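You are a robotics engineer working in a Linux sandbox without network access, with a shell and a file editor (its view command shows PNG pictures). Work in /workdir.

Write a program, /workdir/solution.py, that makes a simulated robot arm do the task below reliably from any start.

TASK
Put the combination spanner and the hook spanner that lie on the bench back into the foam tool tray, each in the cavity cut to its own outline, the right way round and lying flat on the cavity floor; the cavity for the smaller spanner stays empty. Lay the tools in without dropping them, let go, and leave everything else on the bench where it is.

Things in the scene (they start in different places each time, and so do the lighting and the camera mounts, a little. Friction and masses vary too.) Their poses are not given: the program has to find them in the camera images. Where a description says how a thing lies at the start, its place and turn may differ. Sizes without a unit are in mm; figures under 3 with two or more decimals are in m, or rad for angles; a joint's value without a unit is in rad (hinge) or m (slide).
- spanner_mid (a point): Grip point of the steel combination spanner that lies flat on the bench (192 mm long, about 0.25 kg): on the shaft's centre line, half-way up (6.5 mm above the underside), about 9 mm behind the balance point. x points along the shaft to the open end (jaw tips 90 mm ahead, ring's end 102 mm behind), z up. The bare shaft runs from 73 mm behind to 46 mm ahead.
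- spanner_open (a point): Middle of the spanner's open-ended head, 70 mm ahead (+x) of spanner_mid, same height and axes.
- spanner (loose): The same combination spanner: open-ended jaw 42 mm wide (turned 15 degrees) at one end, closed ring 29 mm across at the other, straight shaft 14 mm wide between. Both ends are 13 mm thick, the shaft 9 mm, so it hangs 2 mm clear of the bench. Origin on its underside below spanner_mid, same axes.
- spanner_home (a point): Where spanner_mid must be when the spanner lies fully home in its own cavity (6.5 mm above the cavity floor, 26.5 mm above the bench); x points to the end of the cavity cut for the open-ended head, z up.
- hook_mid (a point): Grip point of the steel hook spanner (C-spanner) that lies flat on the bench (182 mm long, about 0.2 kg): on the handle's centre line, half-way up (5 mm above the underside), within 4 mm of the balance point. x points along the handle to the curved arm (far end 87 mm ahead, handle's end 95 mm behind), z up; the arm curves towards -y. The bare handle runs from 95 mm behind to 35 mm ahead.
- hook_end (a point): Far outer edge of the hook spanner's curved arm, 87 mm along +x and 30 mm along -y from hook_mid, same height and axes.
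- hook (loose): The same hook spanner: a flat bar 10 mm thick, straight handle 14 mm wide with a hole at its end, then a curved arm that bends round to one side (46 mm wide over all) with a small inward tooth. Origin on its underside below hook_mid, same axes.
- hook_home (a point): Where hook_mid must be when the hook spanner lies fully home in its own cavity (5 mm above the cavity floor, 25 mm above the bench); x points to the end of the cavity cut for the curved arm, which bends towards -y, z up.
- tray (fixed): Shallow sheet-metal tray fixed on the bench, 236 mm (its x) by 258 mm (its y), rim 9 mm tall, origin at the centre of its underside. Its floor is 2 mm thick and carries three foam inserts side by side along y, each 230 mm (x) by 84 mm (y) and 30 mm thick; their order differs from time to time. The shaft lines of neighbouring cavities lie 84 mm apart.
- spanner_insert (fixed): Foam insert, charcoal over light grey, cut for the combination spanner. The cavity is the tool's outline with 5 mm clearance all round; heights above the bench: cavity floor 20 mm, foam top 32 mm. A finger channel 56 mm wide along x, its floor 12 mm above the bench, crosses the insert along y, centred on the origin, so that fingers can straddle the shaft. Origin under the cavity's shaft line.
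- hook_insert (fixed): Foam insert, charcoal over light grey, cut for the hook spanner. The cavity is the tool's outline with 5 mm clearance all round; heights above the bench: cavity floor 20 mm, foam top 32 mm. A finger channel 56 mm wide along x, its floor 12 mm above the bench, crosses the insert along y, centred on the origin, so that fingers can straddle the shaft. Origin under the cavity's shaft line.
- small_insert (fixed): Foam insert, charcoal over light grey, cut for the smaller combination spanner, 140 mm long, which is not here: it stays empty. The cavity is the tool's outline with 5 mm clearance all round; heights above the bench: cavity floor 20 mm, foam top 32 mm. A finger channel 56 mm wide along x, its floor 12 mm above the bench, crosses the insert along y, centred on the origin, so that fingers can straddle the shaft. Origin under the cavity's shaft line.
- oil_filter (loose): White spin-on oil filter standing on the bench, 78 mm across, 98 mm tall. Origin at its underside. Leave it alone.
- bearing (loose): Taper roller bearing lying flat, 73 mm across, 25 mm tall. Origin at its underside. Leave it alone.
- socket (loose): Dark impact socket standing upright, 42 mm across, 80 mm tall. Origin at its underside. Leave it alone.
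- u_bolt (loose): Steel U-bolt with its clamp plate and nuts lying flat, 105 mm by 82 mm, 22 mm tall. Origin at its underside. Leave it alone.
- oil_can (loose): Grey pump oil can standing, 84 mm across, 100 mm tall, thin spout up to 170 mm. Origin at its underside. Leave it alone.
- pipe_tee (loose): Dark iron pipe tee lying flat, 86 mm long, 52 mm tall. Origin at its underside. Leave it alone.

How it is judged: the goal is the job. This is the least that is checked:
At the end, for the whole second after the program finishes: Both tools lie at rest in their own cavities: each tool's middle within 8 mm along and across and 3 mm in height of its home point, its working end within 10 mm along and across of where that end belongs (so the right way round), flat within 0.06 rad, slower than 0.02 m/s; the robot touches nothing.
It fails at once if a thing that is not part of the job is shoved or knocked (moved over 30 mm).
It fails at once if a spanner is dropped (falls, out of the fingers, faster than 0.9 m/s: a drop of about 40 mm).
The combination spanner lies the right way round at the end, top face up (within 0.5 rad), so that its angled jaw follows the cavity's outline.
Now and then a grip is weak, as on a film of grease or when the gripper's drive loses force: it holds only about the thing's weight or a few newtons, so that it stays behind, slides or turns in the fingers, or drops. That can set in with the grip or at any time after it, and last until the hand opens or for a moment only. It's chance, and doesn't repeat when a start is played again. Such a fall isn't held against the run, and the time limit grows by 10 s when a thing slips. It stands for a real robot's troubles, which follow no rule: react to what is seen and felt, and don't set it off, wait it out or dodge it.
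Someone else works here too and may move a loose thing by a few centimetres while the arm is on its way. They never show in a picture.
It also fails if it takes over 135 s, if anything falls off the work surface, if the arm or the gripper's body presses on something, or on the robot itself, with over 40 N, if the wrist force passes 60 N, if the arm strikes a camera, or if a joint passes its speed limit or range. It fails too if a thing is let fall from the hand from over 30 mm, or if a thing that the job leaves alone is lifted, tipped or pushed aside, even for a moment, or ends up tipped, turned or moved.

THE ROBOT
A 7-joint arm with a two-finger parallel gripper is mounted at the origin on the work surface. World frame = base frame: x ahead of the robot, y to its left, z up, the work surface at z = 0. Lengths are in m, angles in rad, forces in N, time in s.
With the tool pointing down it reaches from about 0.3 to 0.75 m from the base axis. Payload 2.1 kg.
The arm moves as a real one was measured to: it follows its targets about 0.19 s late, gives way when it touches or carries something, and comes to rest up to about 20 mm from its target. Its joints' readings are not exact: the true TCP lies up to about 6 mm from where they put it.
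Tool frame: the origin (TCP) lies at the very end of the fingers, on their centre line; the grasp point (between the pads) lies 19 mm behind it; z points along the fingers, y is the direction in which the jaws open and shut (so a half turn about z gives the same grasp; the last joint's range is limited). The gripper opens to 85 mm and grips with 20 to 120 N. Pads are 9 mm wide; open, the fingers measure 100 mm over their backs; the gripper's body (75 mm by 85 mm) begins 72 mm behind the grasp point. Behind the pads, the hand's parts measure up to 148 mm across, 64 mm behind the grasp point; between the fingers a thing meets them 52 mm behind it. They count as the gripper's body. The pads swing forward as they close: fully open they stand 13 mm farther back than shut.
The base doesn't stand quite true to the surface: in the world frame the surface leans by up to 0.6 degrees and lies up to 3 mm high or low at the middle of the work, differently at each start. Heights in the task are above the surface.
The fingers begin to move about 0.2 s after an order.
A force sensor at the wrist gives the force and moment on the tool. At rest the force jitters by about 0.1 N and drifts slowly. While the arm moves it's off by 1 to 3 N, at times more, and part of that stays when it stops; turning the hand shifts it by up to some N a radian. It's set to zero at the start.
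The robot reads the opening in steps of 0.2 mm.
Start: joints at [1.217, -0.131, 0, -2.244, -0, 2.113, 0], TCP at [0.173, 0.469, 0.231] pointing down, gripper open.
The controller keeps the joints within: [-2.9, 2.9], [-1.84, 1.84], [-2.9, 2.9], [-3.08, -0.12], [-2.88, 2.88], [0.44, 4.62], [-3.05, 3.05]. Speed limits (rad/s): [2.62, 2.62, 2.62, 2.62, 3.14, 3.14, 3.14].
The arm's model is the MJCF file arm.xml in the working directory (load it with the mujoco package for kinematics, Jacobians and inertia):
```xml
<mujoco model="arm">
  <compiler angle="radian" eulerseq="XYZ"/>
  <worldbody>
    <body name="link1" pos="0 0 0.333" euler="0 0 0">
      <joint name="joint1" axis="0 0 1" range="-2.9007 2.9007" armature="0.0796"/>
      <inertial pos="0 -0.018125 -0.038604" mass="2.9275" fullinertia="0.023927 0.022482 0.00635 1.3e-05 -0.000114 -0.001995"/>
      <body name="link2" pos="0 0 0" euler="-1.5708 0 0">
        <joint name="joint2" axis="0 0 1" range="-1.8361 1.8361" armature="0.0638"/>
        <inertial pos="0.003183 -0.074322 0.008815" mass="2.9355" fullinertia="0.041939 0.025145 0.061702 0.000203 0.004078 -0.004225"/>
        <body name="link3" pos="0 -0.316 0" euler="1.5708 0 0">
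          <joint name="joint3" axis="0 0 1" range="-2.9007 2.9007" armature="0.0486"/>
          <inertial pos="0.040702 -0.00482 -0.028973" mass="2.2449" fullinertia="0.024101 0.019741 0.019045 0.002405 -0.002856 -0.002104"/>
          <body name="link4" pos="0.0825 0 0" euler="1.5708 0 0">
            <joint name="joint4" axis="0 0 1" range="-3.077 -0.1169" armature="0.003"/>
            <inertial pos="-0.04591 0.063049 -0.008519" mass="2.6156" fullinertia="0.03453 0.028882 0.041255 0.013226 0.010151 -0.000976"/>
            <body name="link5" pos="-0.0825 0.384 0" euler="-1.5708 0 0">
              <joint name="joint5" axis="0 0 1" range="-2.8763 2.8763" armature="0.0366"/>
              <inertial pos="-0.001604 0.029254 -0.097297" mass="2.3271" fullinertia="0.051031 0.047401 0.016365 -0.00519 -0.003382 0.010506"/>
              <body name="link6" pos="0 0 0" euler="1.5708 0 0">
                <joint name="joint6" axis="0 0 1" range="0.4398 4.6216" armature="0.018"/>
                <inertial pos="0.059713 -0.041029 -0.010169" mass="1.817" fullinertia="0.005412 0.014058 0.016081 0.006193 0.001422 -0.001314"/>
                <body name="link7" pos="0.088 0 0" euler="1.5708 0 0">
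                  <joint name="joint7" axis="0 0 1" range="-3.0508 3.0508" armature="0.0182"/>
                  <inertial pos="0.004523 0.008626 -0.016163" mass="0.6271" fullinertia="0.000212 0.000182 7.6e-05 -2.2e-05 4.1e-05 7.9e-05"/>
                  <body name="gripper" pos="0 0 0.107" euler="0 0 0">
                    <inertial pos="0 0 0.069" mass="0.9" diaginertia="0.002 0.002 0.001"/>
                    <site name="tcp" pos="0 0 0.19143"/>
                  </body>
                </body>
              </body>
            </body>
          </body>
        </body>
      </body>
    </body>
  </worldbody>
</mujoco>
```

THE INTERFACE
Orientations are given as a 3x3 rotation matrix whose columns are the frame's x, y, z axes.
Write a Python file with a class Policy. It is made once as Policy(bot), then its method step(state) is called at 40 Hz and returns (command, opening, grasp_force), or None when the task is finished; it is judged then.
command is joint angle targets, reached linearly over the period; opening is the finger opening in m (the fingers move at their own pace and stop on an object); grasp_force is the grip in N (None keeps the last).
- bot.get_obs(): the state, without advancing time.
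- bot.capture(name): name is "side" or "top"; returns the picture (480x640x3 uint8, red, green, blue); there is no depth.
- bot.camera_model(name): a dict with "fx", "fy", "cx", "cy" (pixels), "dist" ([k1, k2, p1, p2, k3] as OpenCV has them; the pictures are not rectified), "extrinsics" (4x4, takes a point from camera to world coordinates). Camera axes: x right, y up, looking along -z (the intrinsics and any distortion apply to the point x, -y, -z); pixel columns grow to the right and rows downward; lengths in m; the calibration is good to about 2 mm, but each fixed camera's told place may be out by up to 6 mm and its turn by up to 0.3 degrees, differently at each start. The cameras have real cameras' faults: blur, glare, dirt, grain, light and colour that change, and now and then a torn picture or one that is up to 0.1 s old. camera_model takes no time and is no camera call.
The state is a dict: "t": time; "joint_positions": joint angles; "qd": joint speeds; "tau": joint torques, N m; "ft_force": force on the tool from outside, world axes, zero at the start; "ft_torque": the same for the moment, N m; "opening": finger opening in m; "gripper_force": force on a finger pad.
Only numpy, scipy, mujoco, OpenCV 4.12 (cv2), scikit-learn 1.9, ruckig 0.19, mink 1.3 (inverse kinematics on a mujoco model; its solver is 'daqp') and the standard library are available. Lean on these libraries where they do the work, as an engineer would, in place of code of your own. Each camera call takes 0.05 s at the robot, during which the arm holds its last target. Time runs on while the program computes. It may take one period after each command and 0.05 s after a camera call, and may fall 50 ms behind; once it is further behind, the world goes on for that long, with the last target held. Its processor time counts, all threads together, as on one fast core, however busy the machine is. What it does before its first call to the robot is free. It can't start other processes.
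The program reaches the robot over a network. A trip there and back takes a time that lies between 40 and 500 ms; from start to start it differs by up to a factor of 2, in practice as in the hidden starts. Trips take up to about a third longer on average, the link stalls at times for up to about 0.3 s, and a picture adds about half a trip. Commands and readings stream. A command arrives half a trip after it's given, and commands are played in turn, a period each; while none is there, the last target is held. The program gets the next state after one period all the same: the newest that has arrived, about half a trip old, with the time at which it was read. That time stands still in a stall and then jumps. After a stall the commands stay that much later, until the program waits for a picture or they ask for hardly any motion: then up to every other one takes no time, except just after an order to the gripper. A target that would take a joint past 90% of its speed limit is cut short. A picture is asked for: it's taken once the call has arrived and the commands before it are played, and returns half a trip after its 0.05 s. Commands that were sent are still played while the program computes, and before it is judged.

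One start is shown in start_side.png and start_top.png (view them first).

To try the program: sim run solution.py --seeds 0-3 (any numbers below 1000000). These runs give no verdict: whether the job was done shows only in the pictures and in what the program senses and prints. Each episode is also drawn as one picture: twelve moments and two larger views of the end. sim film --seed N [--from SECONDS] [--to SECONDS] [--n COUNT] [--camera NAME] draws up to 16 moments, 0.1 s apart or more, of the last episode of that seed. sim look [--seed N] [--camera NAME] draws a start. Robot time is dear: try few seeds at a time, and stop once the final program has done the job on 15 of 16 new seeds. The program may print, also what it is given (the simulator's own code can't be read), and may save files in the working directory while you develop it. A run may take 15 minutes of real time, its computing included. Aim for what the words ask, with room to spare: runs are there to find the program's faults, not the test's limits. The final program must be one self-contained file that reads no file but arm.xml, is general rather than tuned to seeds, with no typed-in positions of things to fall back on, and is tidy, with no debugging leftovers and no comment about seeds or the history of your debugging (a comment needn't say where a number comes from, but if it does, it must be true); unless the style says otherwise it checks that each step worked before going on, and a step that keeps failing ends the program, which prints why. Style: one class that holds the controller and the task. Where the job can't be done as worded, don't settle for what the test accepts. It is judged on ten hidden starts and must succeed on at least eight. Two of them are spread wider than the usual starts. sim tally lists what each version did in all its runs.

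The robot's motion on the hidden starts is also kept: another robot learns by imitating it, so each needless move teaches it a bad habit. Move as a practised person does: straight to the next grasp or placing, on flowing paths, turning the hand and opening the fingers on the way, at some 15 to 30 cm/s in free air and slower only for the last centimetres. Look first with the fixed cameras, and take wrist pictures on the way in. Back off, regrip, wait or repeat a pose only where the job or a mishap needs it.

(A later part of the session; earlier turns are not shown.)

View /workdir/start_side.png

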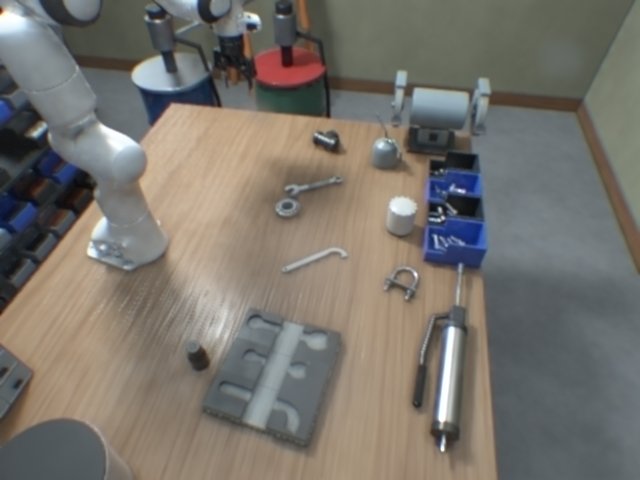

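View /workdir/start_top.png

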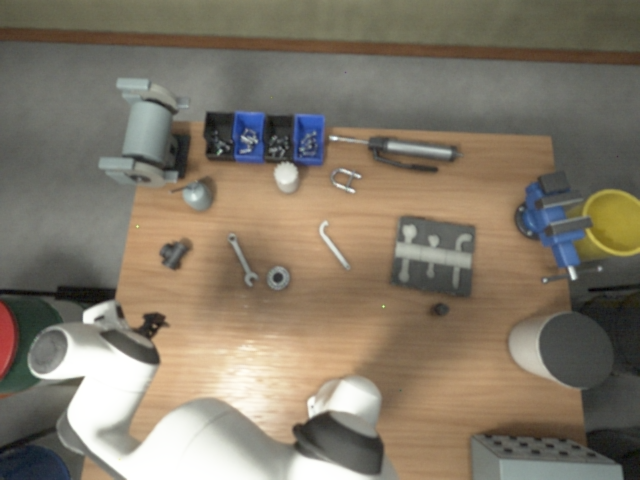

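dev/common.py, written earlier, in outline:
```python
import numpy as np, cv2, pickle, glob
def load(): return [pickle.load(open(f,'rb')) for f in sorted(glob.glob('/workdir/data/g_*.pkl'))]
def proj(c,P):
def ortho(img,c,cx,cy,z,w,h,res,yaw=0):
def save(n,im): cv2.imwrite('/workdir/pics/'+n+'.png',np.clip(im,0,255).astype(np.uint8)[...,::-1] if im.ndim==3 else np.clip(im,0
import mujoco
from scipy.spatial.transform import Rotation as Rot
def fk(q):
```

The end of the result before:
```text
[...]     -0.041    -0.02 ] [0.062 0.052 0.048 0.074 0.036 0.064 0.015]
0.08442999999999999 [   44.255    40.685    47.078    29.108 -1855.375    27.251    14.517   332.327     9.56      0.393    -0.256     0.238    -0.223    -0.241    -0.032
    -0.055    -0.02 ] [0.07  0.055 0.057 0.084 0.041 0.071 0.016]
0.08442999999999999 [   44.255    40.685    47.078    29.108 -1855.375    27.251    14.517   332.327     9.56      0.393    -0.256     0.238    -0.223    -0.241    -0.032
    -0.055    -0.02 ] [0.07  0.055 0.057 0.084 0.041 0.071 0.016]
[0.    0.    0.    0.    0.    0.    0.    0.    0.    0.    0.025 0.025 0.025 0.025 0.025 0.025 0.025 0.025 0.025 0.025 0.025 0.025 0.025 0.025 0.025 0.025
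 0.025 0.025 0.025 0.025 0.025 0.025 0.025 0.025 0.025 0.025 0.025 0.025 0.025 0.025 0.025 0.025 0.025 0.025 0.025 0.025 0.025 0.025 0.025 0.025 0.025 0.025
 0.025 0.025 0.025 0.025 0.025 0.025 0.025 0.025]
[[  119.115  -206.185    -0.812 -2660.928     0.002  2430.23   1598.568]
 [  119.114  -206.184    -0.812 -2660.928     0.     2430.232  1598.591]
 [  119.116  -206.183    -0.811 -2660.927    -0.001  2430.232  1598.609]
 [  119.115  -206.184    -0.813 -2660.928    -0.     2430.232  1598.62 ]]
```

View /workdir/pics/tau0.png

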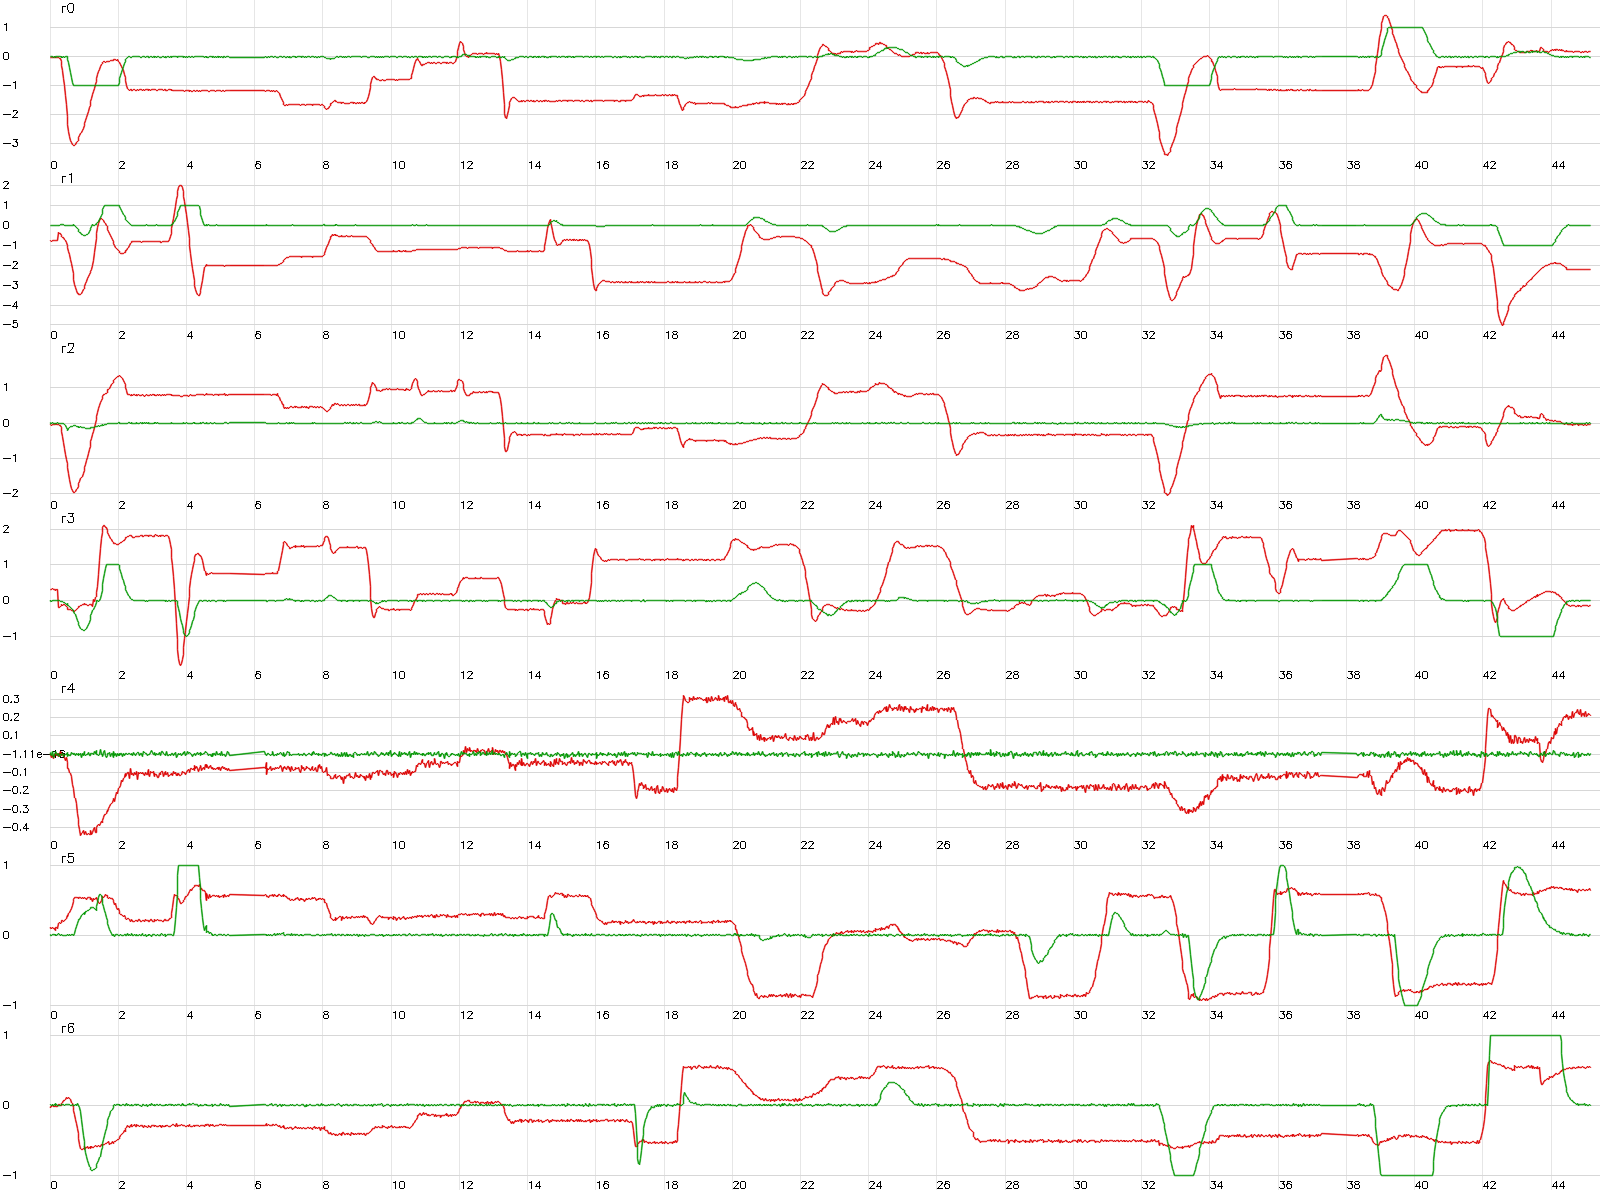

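```bash
cd /workdir/dev; cat > an3.py <<'E'
from common import *
np.set_printoptions(precision=3,suppress=True,linewidth=160)
def dyn(q):
    DD.qpos[:]=q; DD.qvel[:]=0; mujoco.mj_forward(M,DD); J=np.zeros((6,7)); mujoco.mj_jacSite(M,DD,J[:3],J[3:],0); Mm=np.zeros((7,7))
    for j in range(7): mujoco.mj_mulM(M,DD,Mm[j],np.eye(7)[j])
    return J,DD.qfrc_bias.copy(),Mm
for k,f in enumerate(sorted(glob.glob('../data/id_*.pkl'))):
    log,pics,cam=pickle.load(open(f,'rb'))
    t=np.array([l[0]['t'] for l in log]); q=np.array([l[0]['joint_positions'] for l in log]); qc=np.array([l[1] for l in log])
    tau=np.array([l[0]['tau'] for l in log]); qd=np.array([l[0]['qd'] for l in log])
    JG=[dyn(a) for a in q]; r=tau-np.array([g[1] for g in JG])
    idx=[i for i in range(30,len(t)) if np.abs(qc[i-28:i+1]-qc[i]).max()<1e-6 and np.abs(q[i]-q[i-4]).max()<3e-4]
    def Jo(i,off):
        J=JG[i][0].copy(); p,R=fk(q[i]); v=-R[:,2]*off; J[:3]+=np.cross(J[3:].T,v).T; return J
    for off in (.12,.15,.17,.19143,.22):
      A=[];b=[]
      for i in idx:
        J=Jo(i,off); e=qc[i]-q[i]
        A.append(np.c_[np.diag(e)[:,[0,1,2,3,5,6]],J[:3].T@J[:3]@e,J[3:].T@J[3:]@e,np.eye(7)]); b.append(r[i])
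      A=np.vstack(A);b=np.concatenate(b); s=np.linalg.lstsq(A,b,rcond=None)[0]; print(off,s,(A@s-b).reshape(-1,7).std(0))
    Js=[Jo(i,.19143) for i in range(len(t))]
    for lo,hi in((15,180),(760,1200),(1400,1700)):
      best=[]
      for dl in np.arange(6,26,.5):
        A=[];b=[]
        for i in range(max(lo,27),hi):
            if t[i]-t[i-1]<.01: continue
            J=Js[i]; a=int(dl); w=dl-a; e=(1-w)*qc[i-a]+w*qc[i-a-1]-q[i]
            K=np.diag([40,30,50,25,35,25,10])+J.T@np.diag([400]*3+[15]*3)@J
            D=np.diag([4,6,5,5,3,2,1])+J.T@np.diag([37]*3+[2]*3)@J
            A.append(np.c_[K@e,-D@qd[i],np.eye(7)]);b.append(r[i])
        A=np.vstack(A);b=np.concatenate(b); s=np.linalg.lstsq(A,b,rcond=None)[0]; best.append(((A@s-b).std(),dl,s[:2]))
      print(min(best,key=lambda a:a[0]))
    qdd=np.gradient(cv2.GaussianBlur(qd,(1,7),1.2),axis=0)*40
    fr=r-np.array([g[2]@a for g,a in zip(JG,qdd)])
    for j in range(7):
        m=(np.abs(qd[:,j])>.02)
        if m.sum()<20: continue
        A=np.c_[np.sign(qd[m,j]),qd[m,j],np.ones(m.sum())]; s=np.linalg.lstsq(A,fr[m,j],rcond=None)[0]; print(j,m.sum(),s,(A@s-fr[m,j]).std())
E
python an3.py
```

```text
0.12 [ 42.972  36.884  48.06   27.404  26.981  12.552 365.912  11.953  -0.204   0.048  -0.173  -0.137  -0.001  -0.025  -0.016] [0.053 0.042 0.039 0.066 0.033 0.058 0.014]
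0.15 [ 41.915  34.244  48.909  26.712  26.472  11.608 379.856  13.088  -0.202   0.054  -0.169  -0.133  -0.003  -0.019  -0.017] [0.043 0.039 0.026 0.043 0.022 0.037 0.012]
0.17 [ 41.195  32.244  49.543  26.475  25.911  11.04  387.942  13.772  -0.201   0.053  -0.167  -0.128  -0.005  -0.017  -0.017] [0.038 0.037 0.02  0.031 0.015 0.022 0.011]
0.19143 [ 40.411  29.896  50.282  26.432  25.107  10.496 395.482  14.427  -0.199   0.049  -0.166  -0.122  -0.008  -0.016  -0.017] [0.035 0.036 0.017 0.027 0.012 0.012 0.011]
0.22 [ 39.35   26.457  51.356  26.725  23.705   9.892 403.637  15.153  -0.196   0.038  -0.166  -0.112  -0.015  -0.017  -0.018] [0.033 0.034 0.019 0.037 0.017 0.029 0.01 ]
(np.float64(0.10450159033957031), np.float64(16.0), array([0.987, 1.03 ]))
(np.float64(0.02938432707981614), np.float64(16.0), array([0.989, 0.991]))
(np.float64(0.18941918218072631), np.float64(16.0), array([0.906, 0.953]))
0 338 [ 0.945 -0.755 -0.763] 0.16885798015430373
1 410 [ 1.206 -0.363 -1.759] 0.234880054597227
2 60 [0.275 3.713 0.285] 0.16211266312332884
3 404 [ 0.922 -0.078  0.707] 0.13121445769837023
5 300 [ 0.693  0.073 -0.134] 0.05966267643527591
6 323 [ 0.544 -0.032  0.001] 0.046613225272888976
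0.12 [ 42.819  37.224  48.133  27.866  27.053  13.129 358.11   11.285  -0.264   0.054  -0.225  -0.1    -0.007  -0.017  -0.02 ] [0.052 0.049 0.037 0.062 0.03  0.053 0.013]
0.15 [ 41.715  34.509  49.044  26.973  26.423  11.921 376.439  12.788  -0.267   0.073  -0.227  -0.106  -0.005  -0.014  -0.019] [0.041 0.047 0.022 0.045 0.019 0.034 0.011]
0.17 [ 40.974  32.381  49.698  26.616  25.767  11.164 387.223  13.728  -0.269   0.08   -0.228  -0.107  -0.004  -0.013  -0.019] [0.036 0.046 0.015 0.036 0.013 0.021 0.01 ]
0.19143 [ 40.182  29.833  50.435  26.466  24.85   10.417 397.299  14.657  -0.269   0.083  -0.229  -0.106  -0.005  -0.013  -0.019] [0.034 0.044 0.012 0.033 0.01  0.013 0.01 ]
0.22 [ 39.143  26.038  51.467  26.668  23.279   9.553 408.035  15.733  -0.269   0.079  -0.231  -0.101  -0.008  -0.014  -0.019] [0.036 0.04  0.019 0.04  0.014 0.029 0.01 ]
(np.float64(0.10718815063231242), np.float64(24.0), array([0.992, 1.035]))
(np.float64(0.029322714996118285), np.float64(24.0), array([0.989, 0.99 ]))
(np.float64(0.19091465801285812), np.float64(24.0), array([0.908, 0.955]))
0 340 [ 0.949 -0.767 -0.831] 0.1620015202567287
1 411 [ 1.209 -0.373 -1.731] 0.23716118642388387
2 54 [ 0.471 -0.868  0.295] 0.1410571335387068
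3 405 [ 0.932 -0.109  0.724] 0.13129848817980477
5 299 [ 0.692  0.081 -0.131] 0.06192982091812753
6 324 [ 0.544 -0.033  0.002] 0.04794710468167692
```

```bash
cd /workdir/dev; cat > avg.py <<'E'
from common import *
D=load()
# hand-picked rough ends in o_top.png (px): spanner ring, open ; hook tail, bend ; tray centre, yaw
R=[((224,169),(164,116),(141,73),(130,148),(335,153),12),((796,155),(716,152),(630,74),(703,99),(905,93),-13),
((89,481),(104,405),(197,469),(153,403),(391,412),-11),((771,396),(840,359),(714,501),(671,440),(904,472),2),
((163,759),(230,718),(132,751),(138,675),(352,712),-12),((738,740),(660,727),(855,675),(795,722),(949,691),-6),
((134,1049),(57,1037),(230,995),(157,1018),(411,1046),-2),((688,1017),(735,1080),(848,1090),(782,1055),(952,1042),9),
((192,1345),(230,1279),(136,1375),(143,1300),(381,1321),7),((782,1300),(803,1376),(752,1297),(686,1335),(955,1292),-7)]
def w(p): return np.array([.5+(150-p[1]%300)*.002,(275-p[0]%550)*.002])
P=[]
for r in R:
    a,b=w(r[0]),w(r[1]); u=(b-a)/np.linalg.norm(b-a); s=np.r_[a+u*.0875,np.arctan2(u[1],u[0])]
    a,b=w(r[2]),w(r[3]); u=(b-a)/np.linalg.norm(b-a); h=np.r_[a+u*.095,np.arctan2(u[1],u[0])+.05]
    P.append((s,h,np.r_[w(r[4]),np.radians(r[5])]))
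pickle.dump(P,open('rough.pkl','wb'))
out=[]
for k in (0,1):
    ims=[]
    for d,p in zip(D,P):
        for n in('top','side'):
            im=np.mean(d['img'][n],0).astype(np.float32)
            o=ortho(im,d['cam'][n],p[k][0],p[k][1],.011,.24,.12,.0005,p[k][2])[...,2]; ims.append((o-o.mean())/o.std())
    ref=ims[7 if k==0 else 18]
    for it in range(3):
        al=[]
        for o in ims:
            try:
                cc,W=cv2.findTransformECC(ref,o,np.eye(2,3,dtype=np.float32),cv2.MOTION_EUCLIDEAN,(3,100,1e-5),None,9)
                if cc>.7: al.append(cv2.warpAffine(o,W,o.shape[::-1],flags=cv2.INTER_LINEAR|cv2.WARP_INVERSE_MAP,borderMode=cv2.BORDER_REPLICATE))
            except Exception as e: pass
        ref=np.mean(al,0)
    print(len(al)); o=cv2.resize(cv2.normalize(ref,None,0,255,cv2.NORM_MINMAX),None,fx=2.5,fy=2.5,interpolation=cv2.INTER_CUBIC)
    o[::50,::3]=255;o[::3,::50]=255; out.append(o)
save('z',np.vstack(out))
f=cv2.imread('../pics/film_12_5.png')[...,::-1]; print(f.shape)
save('z2',cv2.resize(f[800:1100,800:1100],None,fx=4,fy=4,interpolation=cv2.INTER_CUBIC))
E
python avg.py
```

View /workdir/pics/z.png

View /workdir/pics/z2.png

```text
18
18
(1125, 1200, 3)
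```

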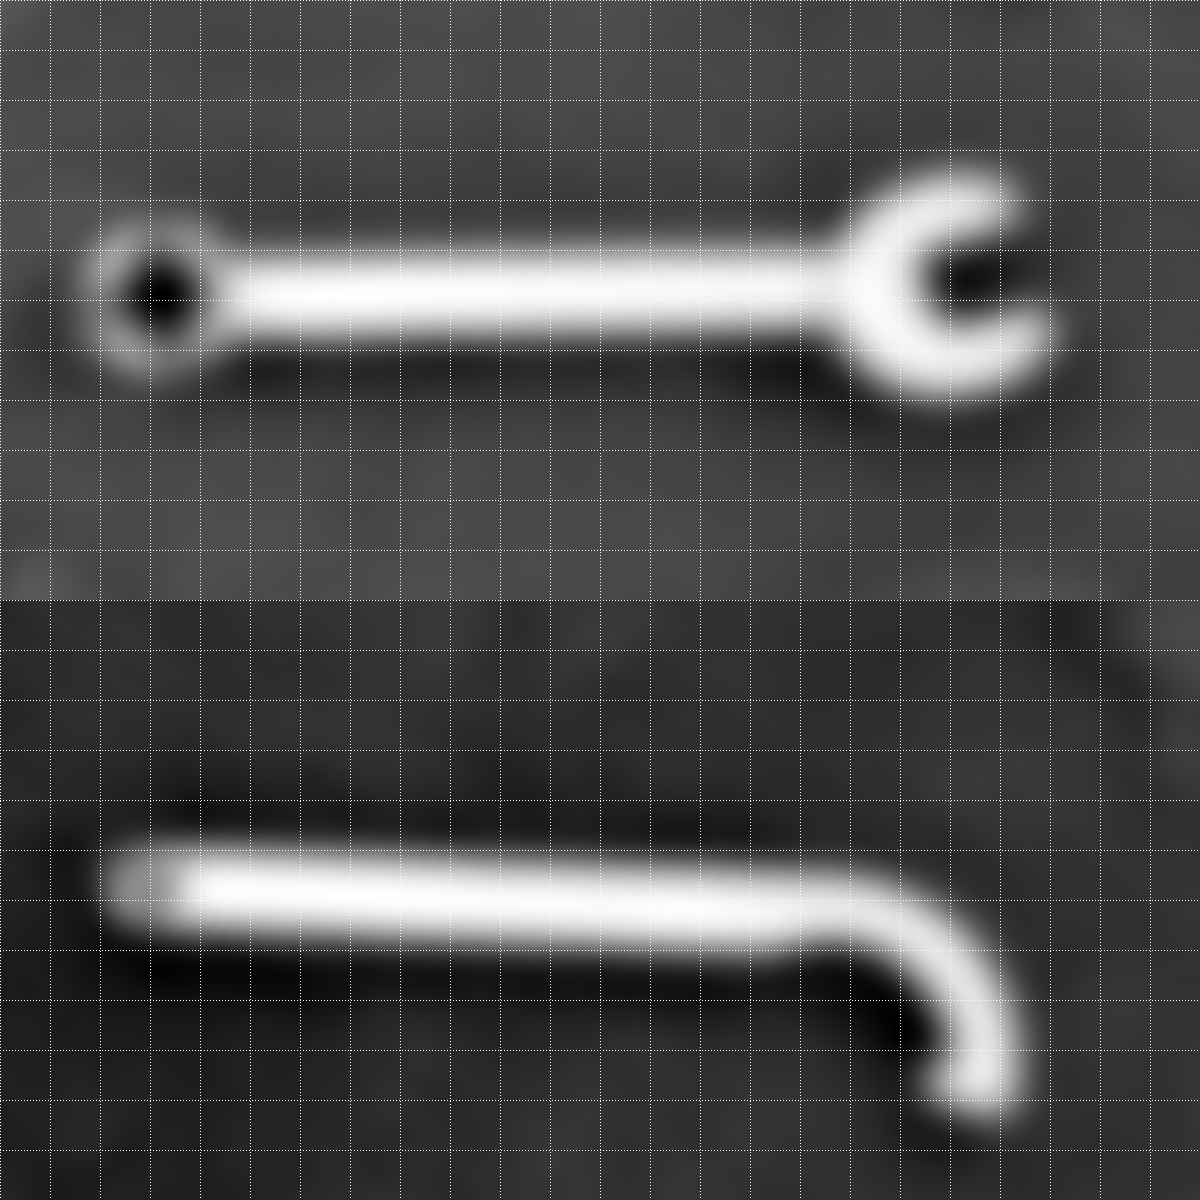

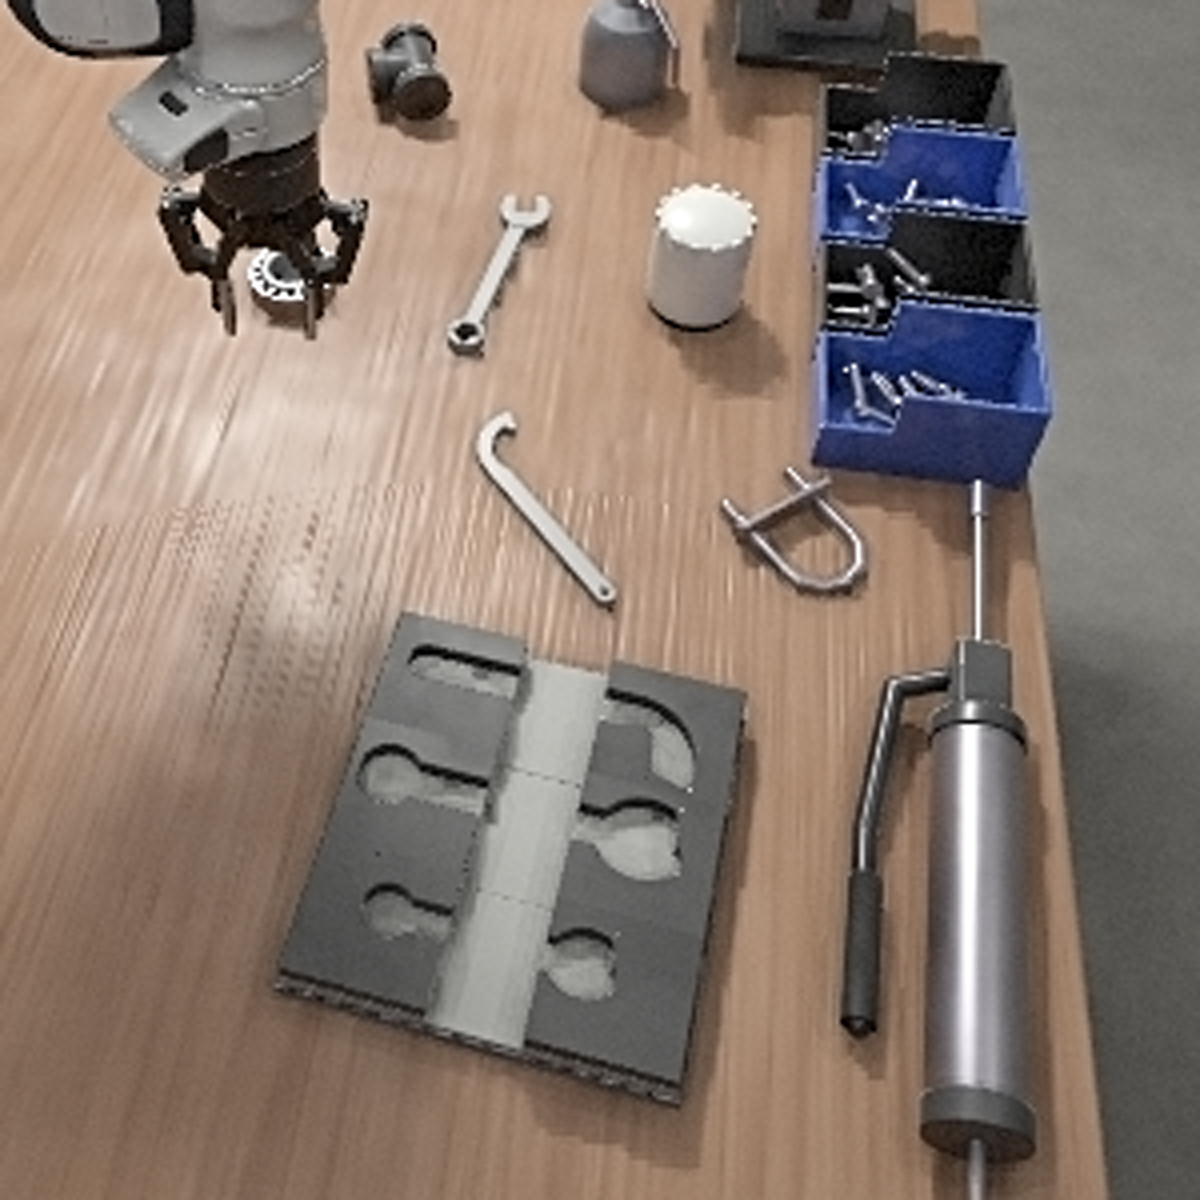

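```bash
cd /workdir/dev; cat > shp.py <<'E'
from common import *
from scipy.optimize import least_squares
np.set_printoptions(precision=2,suppress=True,linewidth=170)
cv2.setNumThreads(1)
D=load(); RP=pickle.load(open('rough.pkl','rb'))
def box(x,y,x0,x1,y0,y1):
    a=np.maximum(x0-x,x-x1);b=np.maximum(y0-y,y-y1); return np.hypot(np.maximum(a,0),np.maximum(b,0))+np.minimum(np.maximum(a,b),0)
def disc(x,y,cx,cy,r): return np.hypot(x-cx,y-cy)-r
def spanner(x,y,S,solid=False,k=1.,hw=7):
    c,s=np.cos(.262),np.sin(.262); u=(x-70*k)*c+y*s; v=-(x-70*k)*s+y*c
    head=disc(u,v,0,0,21*k); ring=disc(x,y,-87.5*k,0,14.5*k)
    if solid: head=np.maximum(head,u-18.7*k)
    else:
        head=np.maximum(head,-(np.hypot(np.minimum(u-S['slot0'],0),v)-S['slotw'])); ring=np.maximum(ring,-disc(x,y,-87.5,0,S['hole']))
    return np.minimum(head,ring),box(x,y,-75*k,52*k,-hw,hw)
def hook(x,y,S,solid=False):
    h=np.hypot(x-np.clip(x,-88,S['hend']),y)-7
    if not solid: h=np.maximum(h,-disc(x,y,-88,0,S['hhole']))
    r=np.hypot(x-50,y+30); arc=np.maximum(np.maximum(r-37,S['rin']-r),np.maximum(38-x,-39-y))
    return np.minimum(np.minimum(h,arc),box(x,y,S['tx'],80,-39,S['ty']))
def crop(d,n,pose,hx,hy):
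    c=d['cam'][n]; C,S_=np.cos(pose[2]),np.sin(pose[2])
    pts=np.array([[pose[0]+C*a-S_*b,pose[1]+S_*a+C*b,z] for a in(-hx,hx) for b in(-hy,hy) for z in(0,.03)])
    px=proj(c,pts); lo=np.floor(px.min(0)).astype(int); hi=np.ceil(px.max(0)).astype(int)
    U,V=np.meshgrid(np.arange(lo[0],hi[0]),np.arange(lo[1],hi[1]))
    K=np.array([[c['fx'],0,c['cx']],[0,c['fy'],c['cy']],[0,0,1]])
    n_=cv2.undistortPoints(np.stack([U,V],-1).reshape(-1,1,2).astype(float),K,c['dist']).reshape(*U.shape,2)
    T=c['extrinsics']; r=np.dstack([n_[...,0],-n_[...,1],-np.ones(U.shape)])@T[:3,:3].T
    m=np.zeros(U.shape,np.uint8); cv2.fillConvexPoly(m,cv2.convexHull((px-lo).astype(np.int32)),1)
    im=np.mean(d['img'][n],0)[lo[1]:hi[1],lo[0]:hi[0]]
    return dict(im=im,m=m>0,C=T[:3,3]*1e3,s=r[...,:2]/r[...,2:],pix=1e3*np.linalg.norm(T[:3,3]-pts.mean(0))/c['fx'],U=(U-U.mean())/50,V=(V-V.mean())/50)
def at(v,p,z,sh=(0,0)):
    x=v['C'][0]+(z-v['C'][2])*v['s'][...,0]-p[0]+sh[0]; y=v['C'][1]+(z-v['C'][2])*v['s'][...,1]-p[1]+sh[1]; c,s=np.cos(p[2]/100),np.sin(p[2]/100)
    return c*x+s*y,-s*x+c*y
def solve(v,F,sig):
    A=np.stack([cv2.GaussianBlur(f,(9,9),sig)[v['m']] for f in F],-1); b=v['im'][v['m']]
    co=np.linalg.solve(A.T@A+1e-3*np.eye(len(F)),A.T@b); return (A@co-b)/b.mean()
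def toolres(v,p,S,k):
    o=lambda d:np.clip(.5-d/v['pix'],0,1)
    f=(lambda *a:np.minimum(*spanner(*a,S))) if k==0 else (lambda *a:hook(*a,S))
    top=np.maximum(o(spanner(*at(v,p,13),S)[0]),o(f(*at(v,p,11)))) if k==0 else o(f(*at(v,p,10)))
    al=np.max([top]+[o(f(*at(v,p,z))) for z in(7,4,1)],0)
    sh=np.max([al]+[o(f(*at(v,p,0,p[4:6]*z))) for z in(11,6)],0)
    return solve(v,[top,al-top,sh-al,1-sh,v['U'],v['V'],top*v['U'],top*v['V']],p[3])
def cav(x,y,S,order):
    d=[]
    for i,k in enumerate(order):
        yy=y-(i-1)*84-S['oy']; xx=x-S['ox']
        if k==0: d.append(np.minimum(*spanner(xx-S['sx'],yy-S['sy'],S,True))-S['cl'])
        elif k==1: d.append(hook(xx-S['hx'],yy-S['hy'],S,True)-S['cl'])
        else: d.append(np.minimum(*spanner(xx-S['mx'],yy,S,True,S['k'],S['mw']))-S['cl'])
    return np.min(d,0)
def trayres(v,p,S,order):
    o=lambda d:np.clip(.5-d/v['pix'],0,1)
    def foam(z,sh=(0,0),cv=True):
        x,y=at(v,p,z[0],sh); d=np.maximum(box(x,y,-115,115,-126,126),28-np.abs(x-S['ox']))
        return o(np.maximum(d,-cav(x,y,S,order))) if cv else o(d)
    L=p[4:6]
    top=foam([32]); wall=np.max([top,foam([26]),foam([20.])],0); fl=np.maximum(wall,foam([20],cv=False)); lw=np.max([fl,foam([16],cv=False),foam([12],cv=False)],0)
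    ch=np.maximum(lw,o(box(*at(v,p,12),-115,115,-126,126))); rim=np.max([ch]+[o(box(*at(v,p,z),-118,118,-129,129)) for z in(9,0)],0)
    s1=np.maximum(foam([20],L*12),foam([20],L*6)); s2=np.maximum(foam([12],L*20),foam([12],L*10)); s3=np.maximum(foam([0],L*32),foam([0],L*16))
    U,V=v['U'],v['V']; li=(fl-wall)+(ch-lw)
    return solve(v,[top,top*U,top*V,wall-top,li,li*U,li*V,lw-fl,rim-ch,(fl-wall)*s1+(ch-lw)*s2,1-rim,(1-rim)*s3,(1-rim)*U,(1-rim)*V],p[3])
S=dict(slot0=2.,slotw=9.5,hole=9.,hend=35.,hhole=3.,rin=27.,tx=71.,ty=-31.,oy=4.,ox=0.,sx=0.,sy=0.,hx=0.,hy=0.,mx=0.,k=.73,mw=5.5,cl=5.)
ORD=[(0,1,2),(2,0,1),(1,0,2),(1,2,0),(0,1,2),(2,0,1),(1,0,2),(1,0,2),(0,2,1),(1,2,0)]
def run(items,keys,f):
    for it in range(4):
        H=0;g=0
        for a in items:
            r=least_squares(lambda p:f(a[0],p,S,a[2]).ravel(),a[1],x_scale=[1,1,1,.1,.1,.1],max_nfev=15,diff_step=None); a[1]=r.x
            Js=np.stack([(f(a[0],r.x,{**S,k:S[k]+(.003 if k=='k' else .2)},a[2]).ravel()-r.fun)/(.003 if k=='k' else .2) for k in keys],-1)
            Js-=r.jac@np.linalg.lstsq(r.jac,Js,rcond=None)[0]; w=1/r.fun.var(); H=H+w*Js.T@Js; g=g+w*Js.T@r.fun; a[3]=r.fun.std()
        for k,dl in zip(keys,np.linalg.solve(H,-g)): S[k]+=dl
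        print({k:round(float(S[k]),2) for k in keys},flush=True)
if __name__=='__main__':
  import sys
  k=int(sys.argv[1]); cams=sys.argv[2:]
  items=[[crop(d,n,p[k],*((.12,.05) if k<2 else(.135,.145))),np.r_[p[k][:2]*1e3-((0,0) if k<2 else 22*(p[k][:2]-d['cam']['top']['extrinsics'][:2,3])/1.15),p[k][2]*100,1.2,.1,.1],k if k<2 else o,0] for d,p,o in zip(D,RP,ORD) for n in cams]
  run(items,[['slot0','slotw','hole'],['hend','hhole','rin','tx','ty'],['oy','ox','sx','sy','hx','hy','mx','k','mw','cl']][k],toolres if k<2 else trayres)
  for a in items: print(a[1],round(a[3],3))
  if k==2:
    out=[]
    for a in items[:10]:
        v=a[0]; m=v['im'].copy(); m[v['m']]+=trayres(v,a[1],S,a[2])*v['im'][v['m']].mean()
        out.append(np.vstack([cv2.resize(x,(320,320),interpolation=cv2.INTER_CUBIC) for x in(v['im'],m)]))
    save('tray_'+cams[0],np.vstack([np.hstack(out[:5]),np.hstack(out[5:])]))
E
export OMP_NUM_THREADS=1 OPENBLAS_NUM_THREADS=1; (python shp.py 0 top side >a0 & python shp.py 1 top side >a1 & python shp.py 2 top >a2 & python shp.py 2 side >a3; wait); tail -n 30 a0 a1 a2 a3
```

View /workdir/pics/tray_side.png

```text
==> a0 <==
{'slot0': 1.05, 'slotw': 9.27, 'hole': 9.94}
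{'slot0': 0.64, 'slotw': 8.97, 'hole': 10.01}
{'slot0': 0.62, 'slotw': 9.06, 'hole': 10.06}
{'slot0': 0.67, 'slotw': 9.03, 'hole': 10.08}
[518.47 169.08  81.3    1.45  -0.88   1.1 ] 0.085
[521.63 165.46  81.34   1.56   0.04  -0.11] 0.137
[492.8  145.01 152.88   1.33  -0.02   0.04] 0.045
[483.44 147.75 153.7    1.34  -0.44   1.37] 0.047
[524.08 354.58 -20.78   1.43   0.03   0.63] 0.053
[522.04 357.5  -19.88   1.45   0.92   0.62] 0.084
[ 647.79   30.31 -106.99    1.47    0.22    0.91] 0.071
[ 650.14   28.37 -106.49    1.47    0.51    1.02] 0.088
[ 524.64  149.88 -103.64    0.98    1.06    0.99] 0.072
[ 524.69  151.14 -103.32    1.13    1.88    1.45] 0.077
[531.58 260.88 138.38   1.39   0.     0.02] 0.044
[533.64 260.34 139.56   1.56   0.05   0.02] 0.037
[514.11 366.35 139.89   1.45  -1.27  -0.02] 0.049
[522.61 369.98 140.     1.78   0.04  -0.09] 0.057
[ 491.15  218.72 -250.26    1.06   -0.01   -0.01] 0.059
[ 494.73  220.7  -250.54    1.6    -0.04   -0.12] 0.09
[583.68 123.5  -50.62   1.49  -0.68   0.69] 0.035
[573.17 120.35 -49.54   1.86   0.03  -0.  ] 0.046
[ 512.51   60.51 -285.32    1.29    1.01    1.12] 0.044
[ 513.74   64.03 -284.85    1.58    1.11   -0.06] 0.057

==> a1 <==
{'hend': 35.73, 'hhole': 3.17, 'rin': 26.51, 'tx': 70.7, 'ty': -30.88}
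{'hend': 35.95, 'hhole': 3.47, 'rin': 26.4, 'tx': 70.88, 'ty': -31.71}
{'hend': 36.14, 'hhole': 3.67, 'rin': 25.99, 'tx': 70.4, 'ty': -32.27}
{'hend': 37.03, 'hhole': 3.99, 'rin': 25.89, 'tx': 70.74, 'ty': -30.95}
[563.8  277.79 299.14   1.41  -9.77 -69.07] 0.081
[563.6  284.57 299.23   0.95  -0.6    0.66] 0.088
[ 620.82  298.32 -189.3     1.16   -0.1    -0.12] 0.032
[ 614.2   301.51 -187.47    1.35   -0.53    0.35] 0.07
[540.34 210.16  64.02   1.22   0.02   0.02] 0.067
[536.88 213.13  63.01   1.38   1.6    2.25] 0.071
[471.85 278.13  64.67   0.97   0.13   1.15] 0.047
[474.83 275.81  66.44   1.26   0.04   0.05] 0.04
[588.95 278.6   -9.16   1.25  -0.02  -0.01] 0.047
[600.68 276.76 -13.16   2.23  -3.66  -0.71] 0.094
[589.13   9.2  230.19   1.11  -0.59   1.96] 0.034
[590.25  11.17 230.5    1.24  -0.16   0.48] 0.035
[580.45 175.13 190.75   0.9    0.     2.59] 0.06
[584.5  181.5  190.18   1.01  -0.31   1.3 ] 0.075
[460.16  36.57 111.79   0.88   0.3   -1.2 ] 0.036
[461.76  36.26 112.74   1.61   0.07  -0.08] 0.066
[541.32 271.83  -7.6    1.18   0.07   0.61] 0.027
[528.92 269.63  -8.27   1.15  -1.13   1.23] 0.027
[559.31 226.15 210.55   1.23   0.68  -0.11] 0.107
[556.44 232.21 210.87   1.12   0.56   0.06] 0.103

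==> a2 <==
{'oy': 7.24, 'ox': -0.68, 'sx': -1.46, 'sy': -0.15, 'hx': -0.58, 'hy': -0.33, 'mx': -0.23, 'k': 0.71, 'mw': 4.08, 'cl': 4.21}
{'oy': 8.31, 'ox': -0.87, 'sx': -2.06, 'sy': -0.09, 'hx': -1.6, 'hy': -0.19, 'mx': -0.73, 'k': 0.71, 'mw': 4.38, 'cl': 3.59}
{'oy': 8.15, 'ox': -0.84, 'sx': -2.14, 'sy': -0.09, 'hx': -1.69, 'hy': -0.27, 'mx': -0.75, 'k': 0.71, 'mw': 4.34, 'cl': 3.59}
{'oy': 8.18, 'ox': -0.9, 'sx': -2.14, 'sy': -0.09, 'hx': -1.71, 'hy': -0.28, 'mx': -0.78, 'k': 0.71, 'mw': 4.3, 'cl': 3.56}
[ 495.22 -115.75   22.28    1.95    0.8     0.43] 0.064
[ 610.35 -159.24  -25.16    1.55   -0.46    0.93] 0.051
[ 573.61 -231.07  -21.09    1.81    0.13    0.92] 0.065
[ 457.85 -157.6     3.83    1.8     0.52    0.69] 0.055
[ 573.93 -153.22  -21.25    2.      0.22   -0.02] 0.072
[ 614.74 -244.95  -11.68    1.54   -0.32    0.95] 0.049
[ 505.12 -271.11   -5.59    1.98    0.28    0.09] 0.079
[ 516.89 -253.85   13.97    1.84    0.22    0.34] 0.095
[ 554.07 -204.44   13.37    1.52   -0.48    0.87] 0.052
[ 614.78 -258.08  -14.02    1.71    0.7     0.42] 0.058

==> a3 <==
{'oy': 7.65, 'ox': -0.07, 'sx': -1.44, 'sy': 0.06, 'hx': -0.98, 'hy': -0.04, 'mx': 0.05, 'k': 0.72, 'mw': 4.58, 'cl': 4.26}
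{'oy': 9.54, 'ox': -0.12, 'sx': -1.68, 'sy': 0.16, 'hx': -1.31, 'hy': 0.28, 'mx': -0.02, 'k': 0.72, 'mw': 4.42, 'cl': 4.0}
{'oy': 9.86, 'ox': -0.27, 'sx': -1.85, 'sy': 0.15, 'hx': -1.51, 'hy': 0.38, 'mx': -0.21, 'k': 0.71, 'mw': 4.33, 'cl': 3.99}
{'oy': 9.95, 'ox': -0.45, 'sx': -1.87, 'sy': 0.14, 'hx': -1.54, 'hy': 0.38, 'mx': -0.24, 'k': 0.71, 'mw': 4.27, 'cl': 4.0}
[ 498.95 -130.67   21.84    1.99   -0.32   -1.13] 0.075
[ 603.49 -160.9   -24.73    1.58   -0.51    0.9 ] 0.078
[ 571.92 -231.28  -20.73    1.85   -0.06    1.12] 0.064
[ 459.36 -159.18    4.5     1.92    0.49    0.76] 0.077
[ 567.62 -153.02  -20.98    1.74   -0.81    0.04] 0.087
[ 621.81 -251.3   -10.7     2.62    0.03   -0.1 ] 0.094
[ 500.68 -264.74   -6.09    2.12   -0.78    0.42] 0.089
[ 512.38 -261.67   14.51    2.66    0.07   -0.25] 0.117
[ 549.5  -207.54   14.85    2.02    0.23    1.28] 0.073
[ 611.85 -256.8   -13.19    1.92    0.62    0.42] 0.071
```

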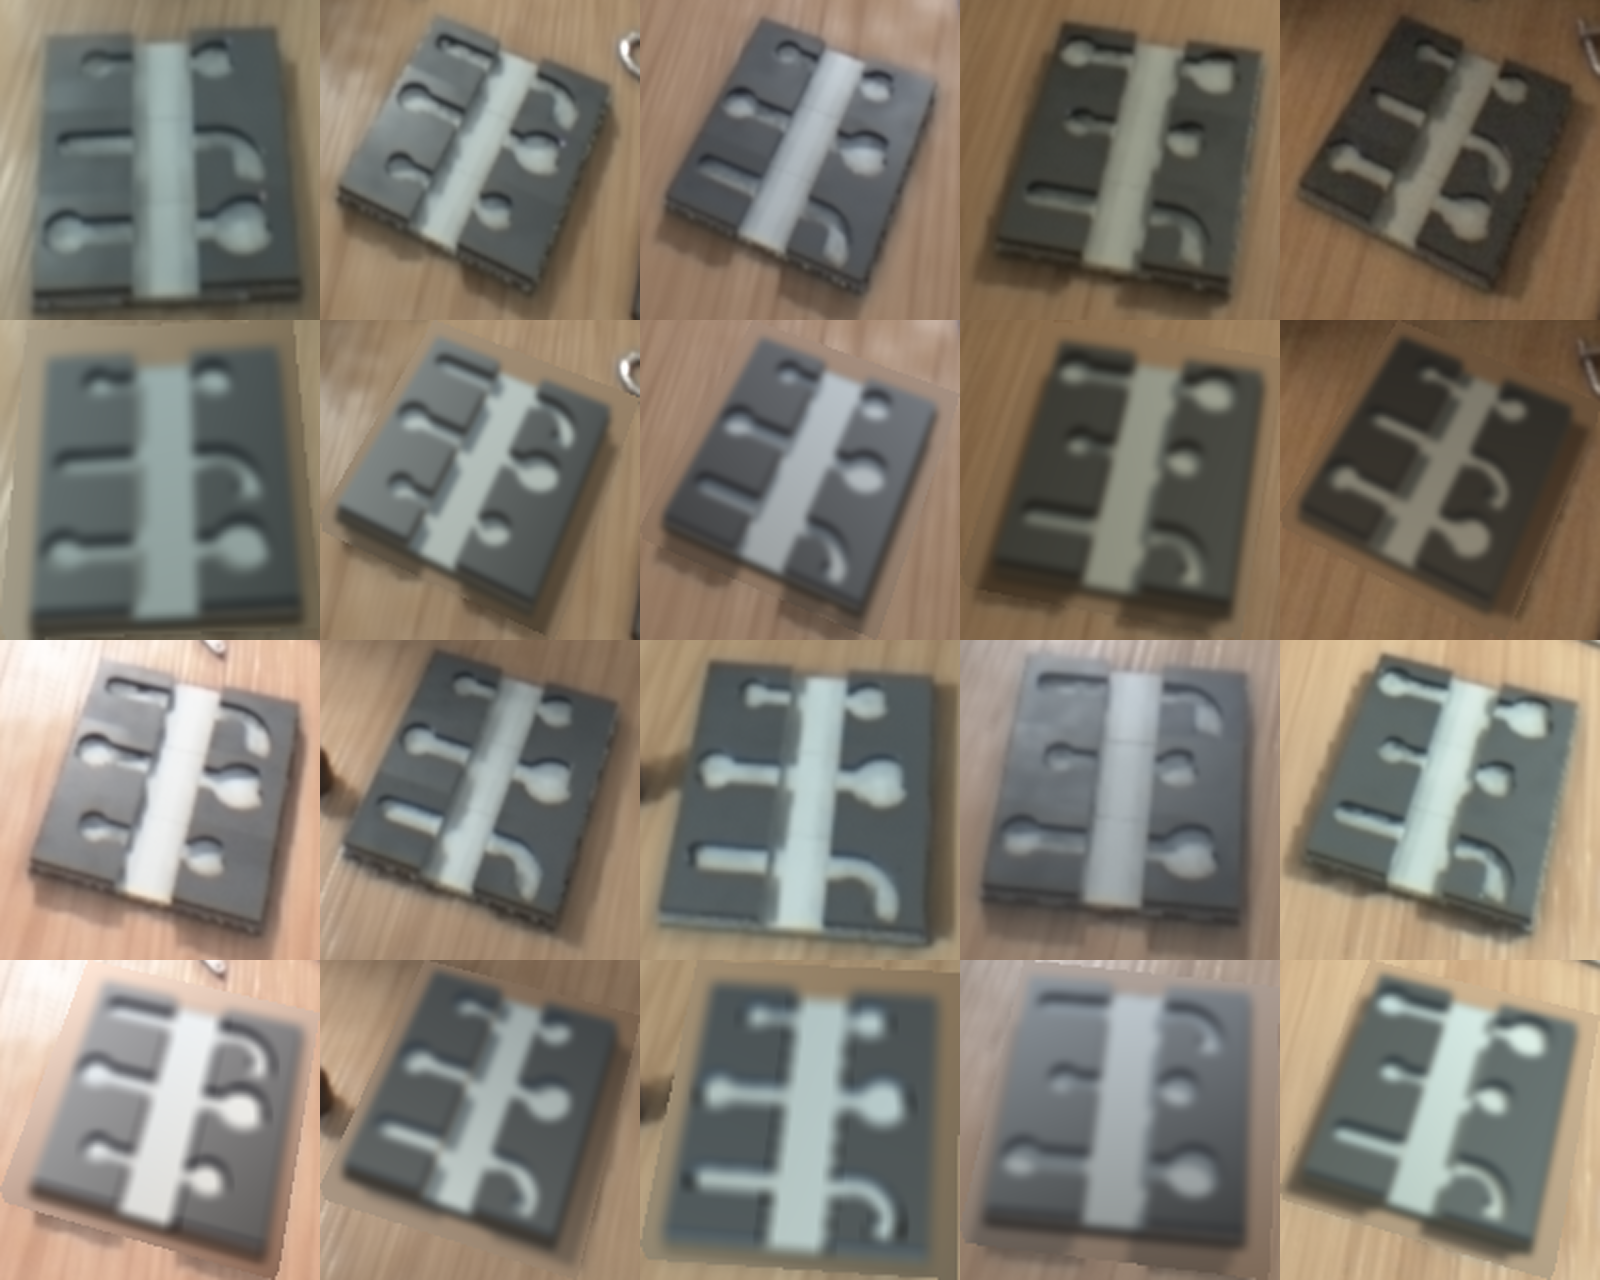

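```bash
cd /workdir/dev; cat > avg2.py <<'E'
from shp import *
import re
def rd(f): return [np.array(l.strip().split(']')[0][1:].split(),float) for l in open(f) if l.startswith('[')]
out=[]
for n,f in(('top','a2'),('side','a3')):
    row=[]
    for k in range(3):
        ims=[]
        for d,p,o in zip(D,rd(f),ORD):
            i=o.index(k); yy=(i-1)*.084+.008; th=p[2]/100
            im=ortho(np.mean(d['img'][n],0).astype(np.float32),d['cam'][n],p[0]/1e3-np.sin(th)*yy,p[1]/1e3+np.cos(th)*yy,.032,.26,.12,1/3000,th).mean(2)
            ims.append(im/np.median(im))
        a=np.mean(ims,0); a=(a-.5)*140; a[::30,::4]=255; a[::4,::30]=255; a[180,::2]=0;a[::2,390]=0; row.append(a)
    out.append(np.vstack(row))
save('z',np.hstack(out))
E
python avg2.py; cd ..; sim film --seed 5 --n 1 --from 1 --to 1.2; python -c "
import cv2,glob
for f in glob.glob('pics/*film*'): print(f,cv2.imread(f).shape)"
```

View /workdir/pics/z.png

```text
picture: /workdir/pics/part_0_5.png
pics/film_11_2.png (1125, 1200, 3)
pics/film_12_5.png (1125, 1200, 3)
```

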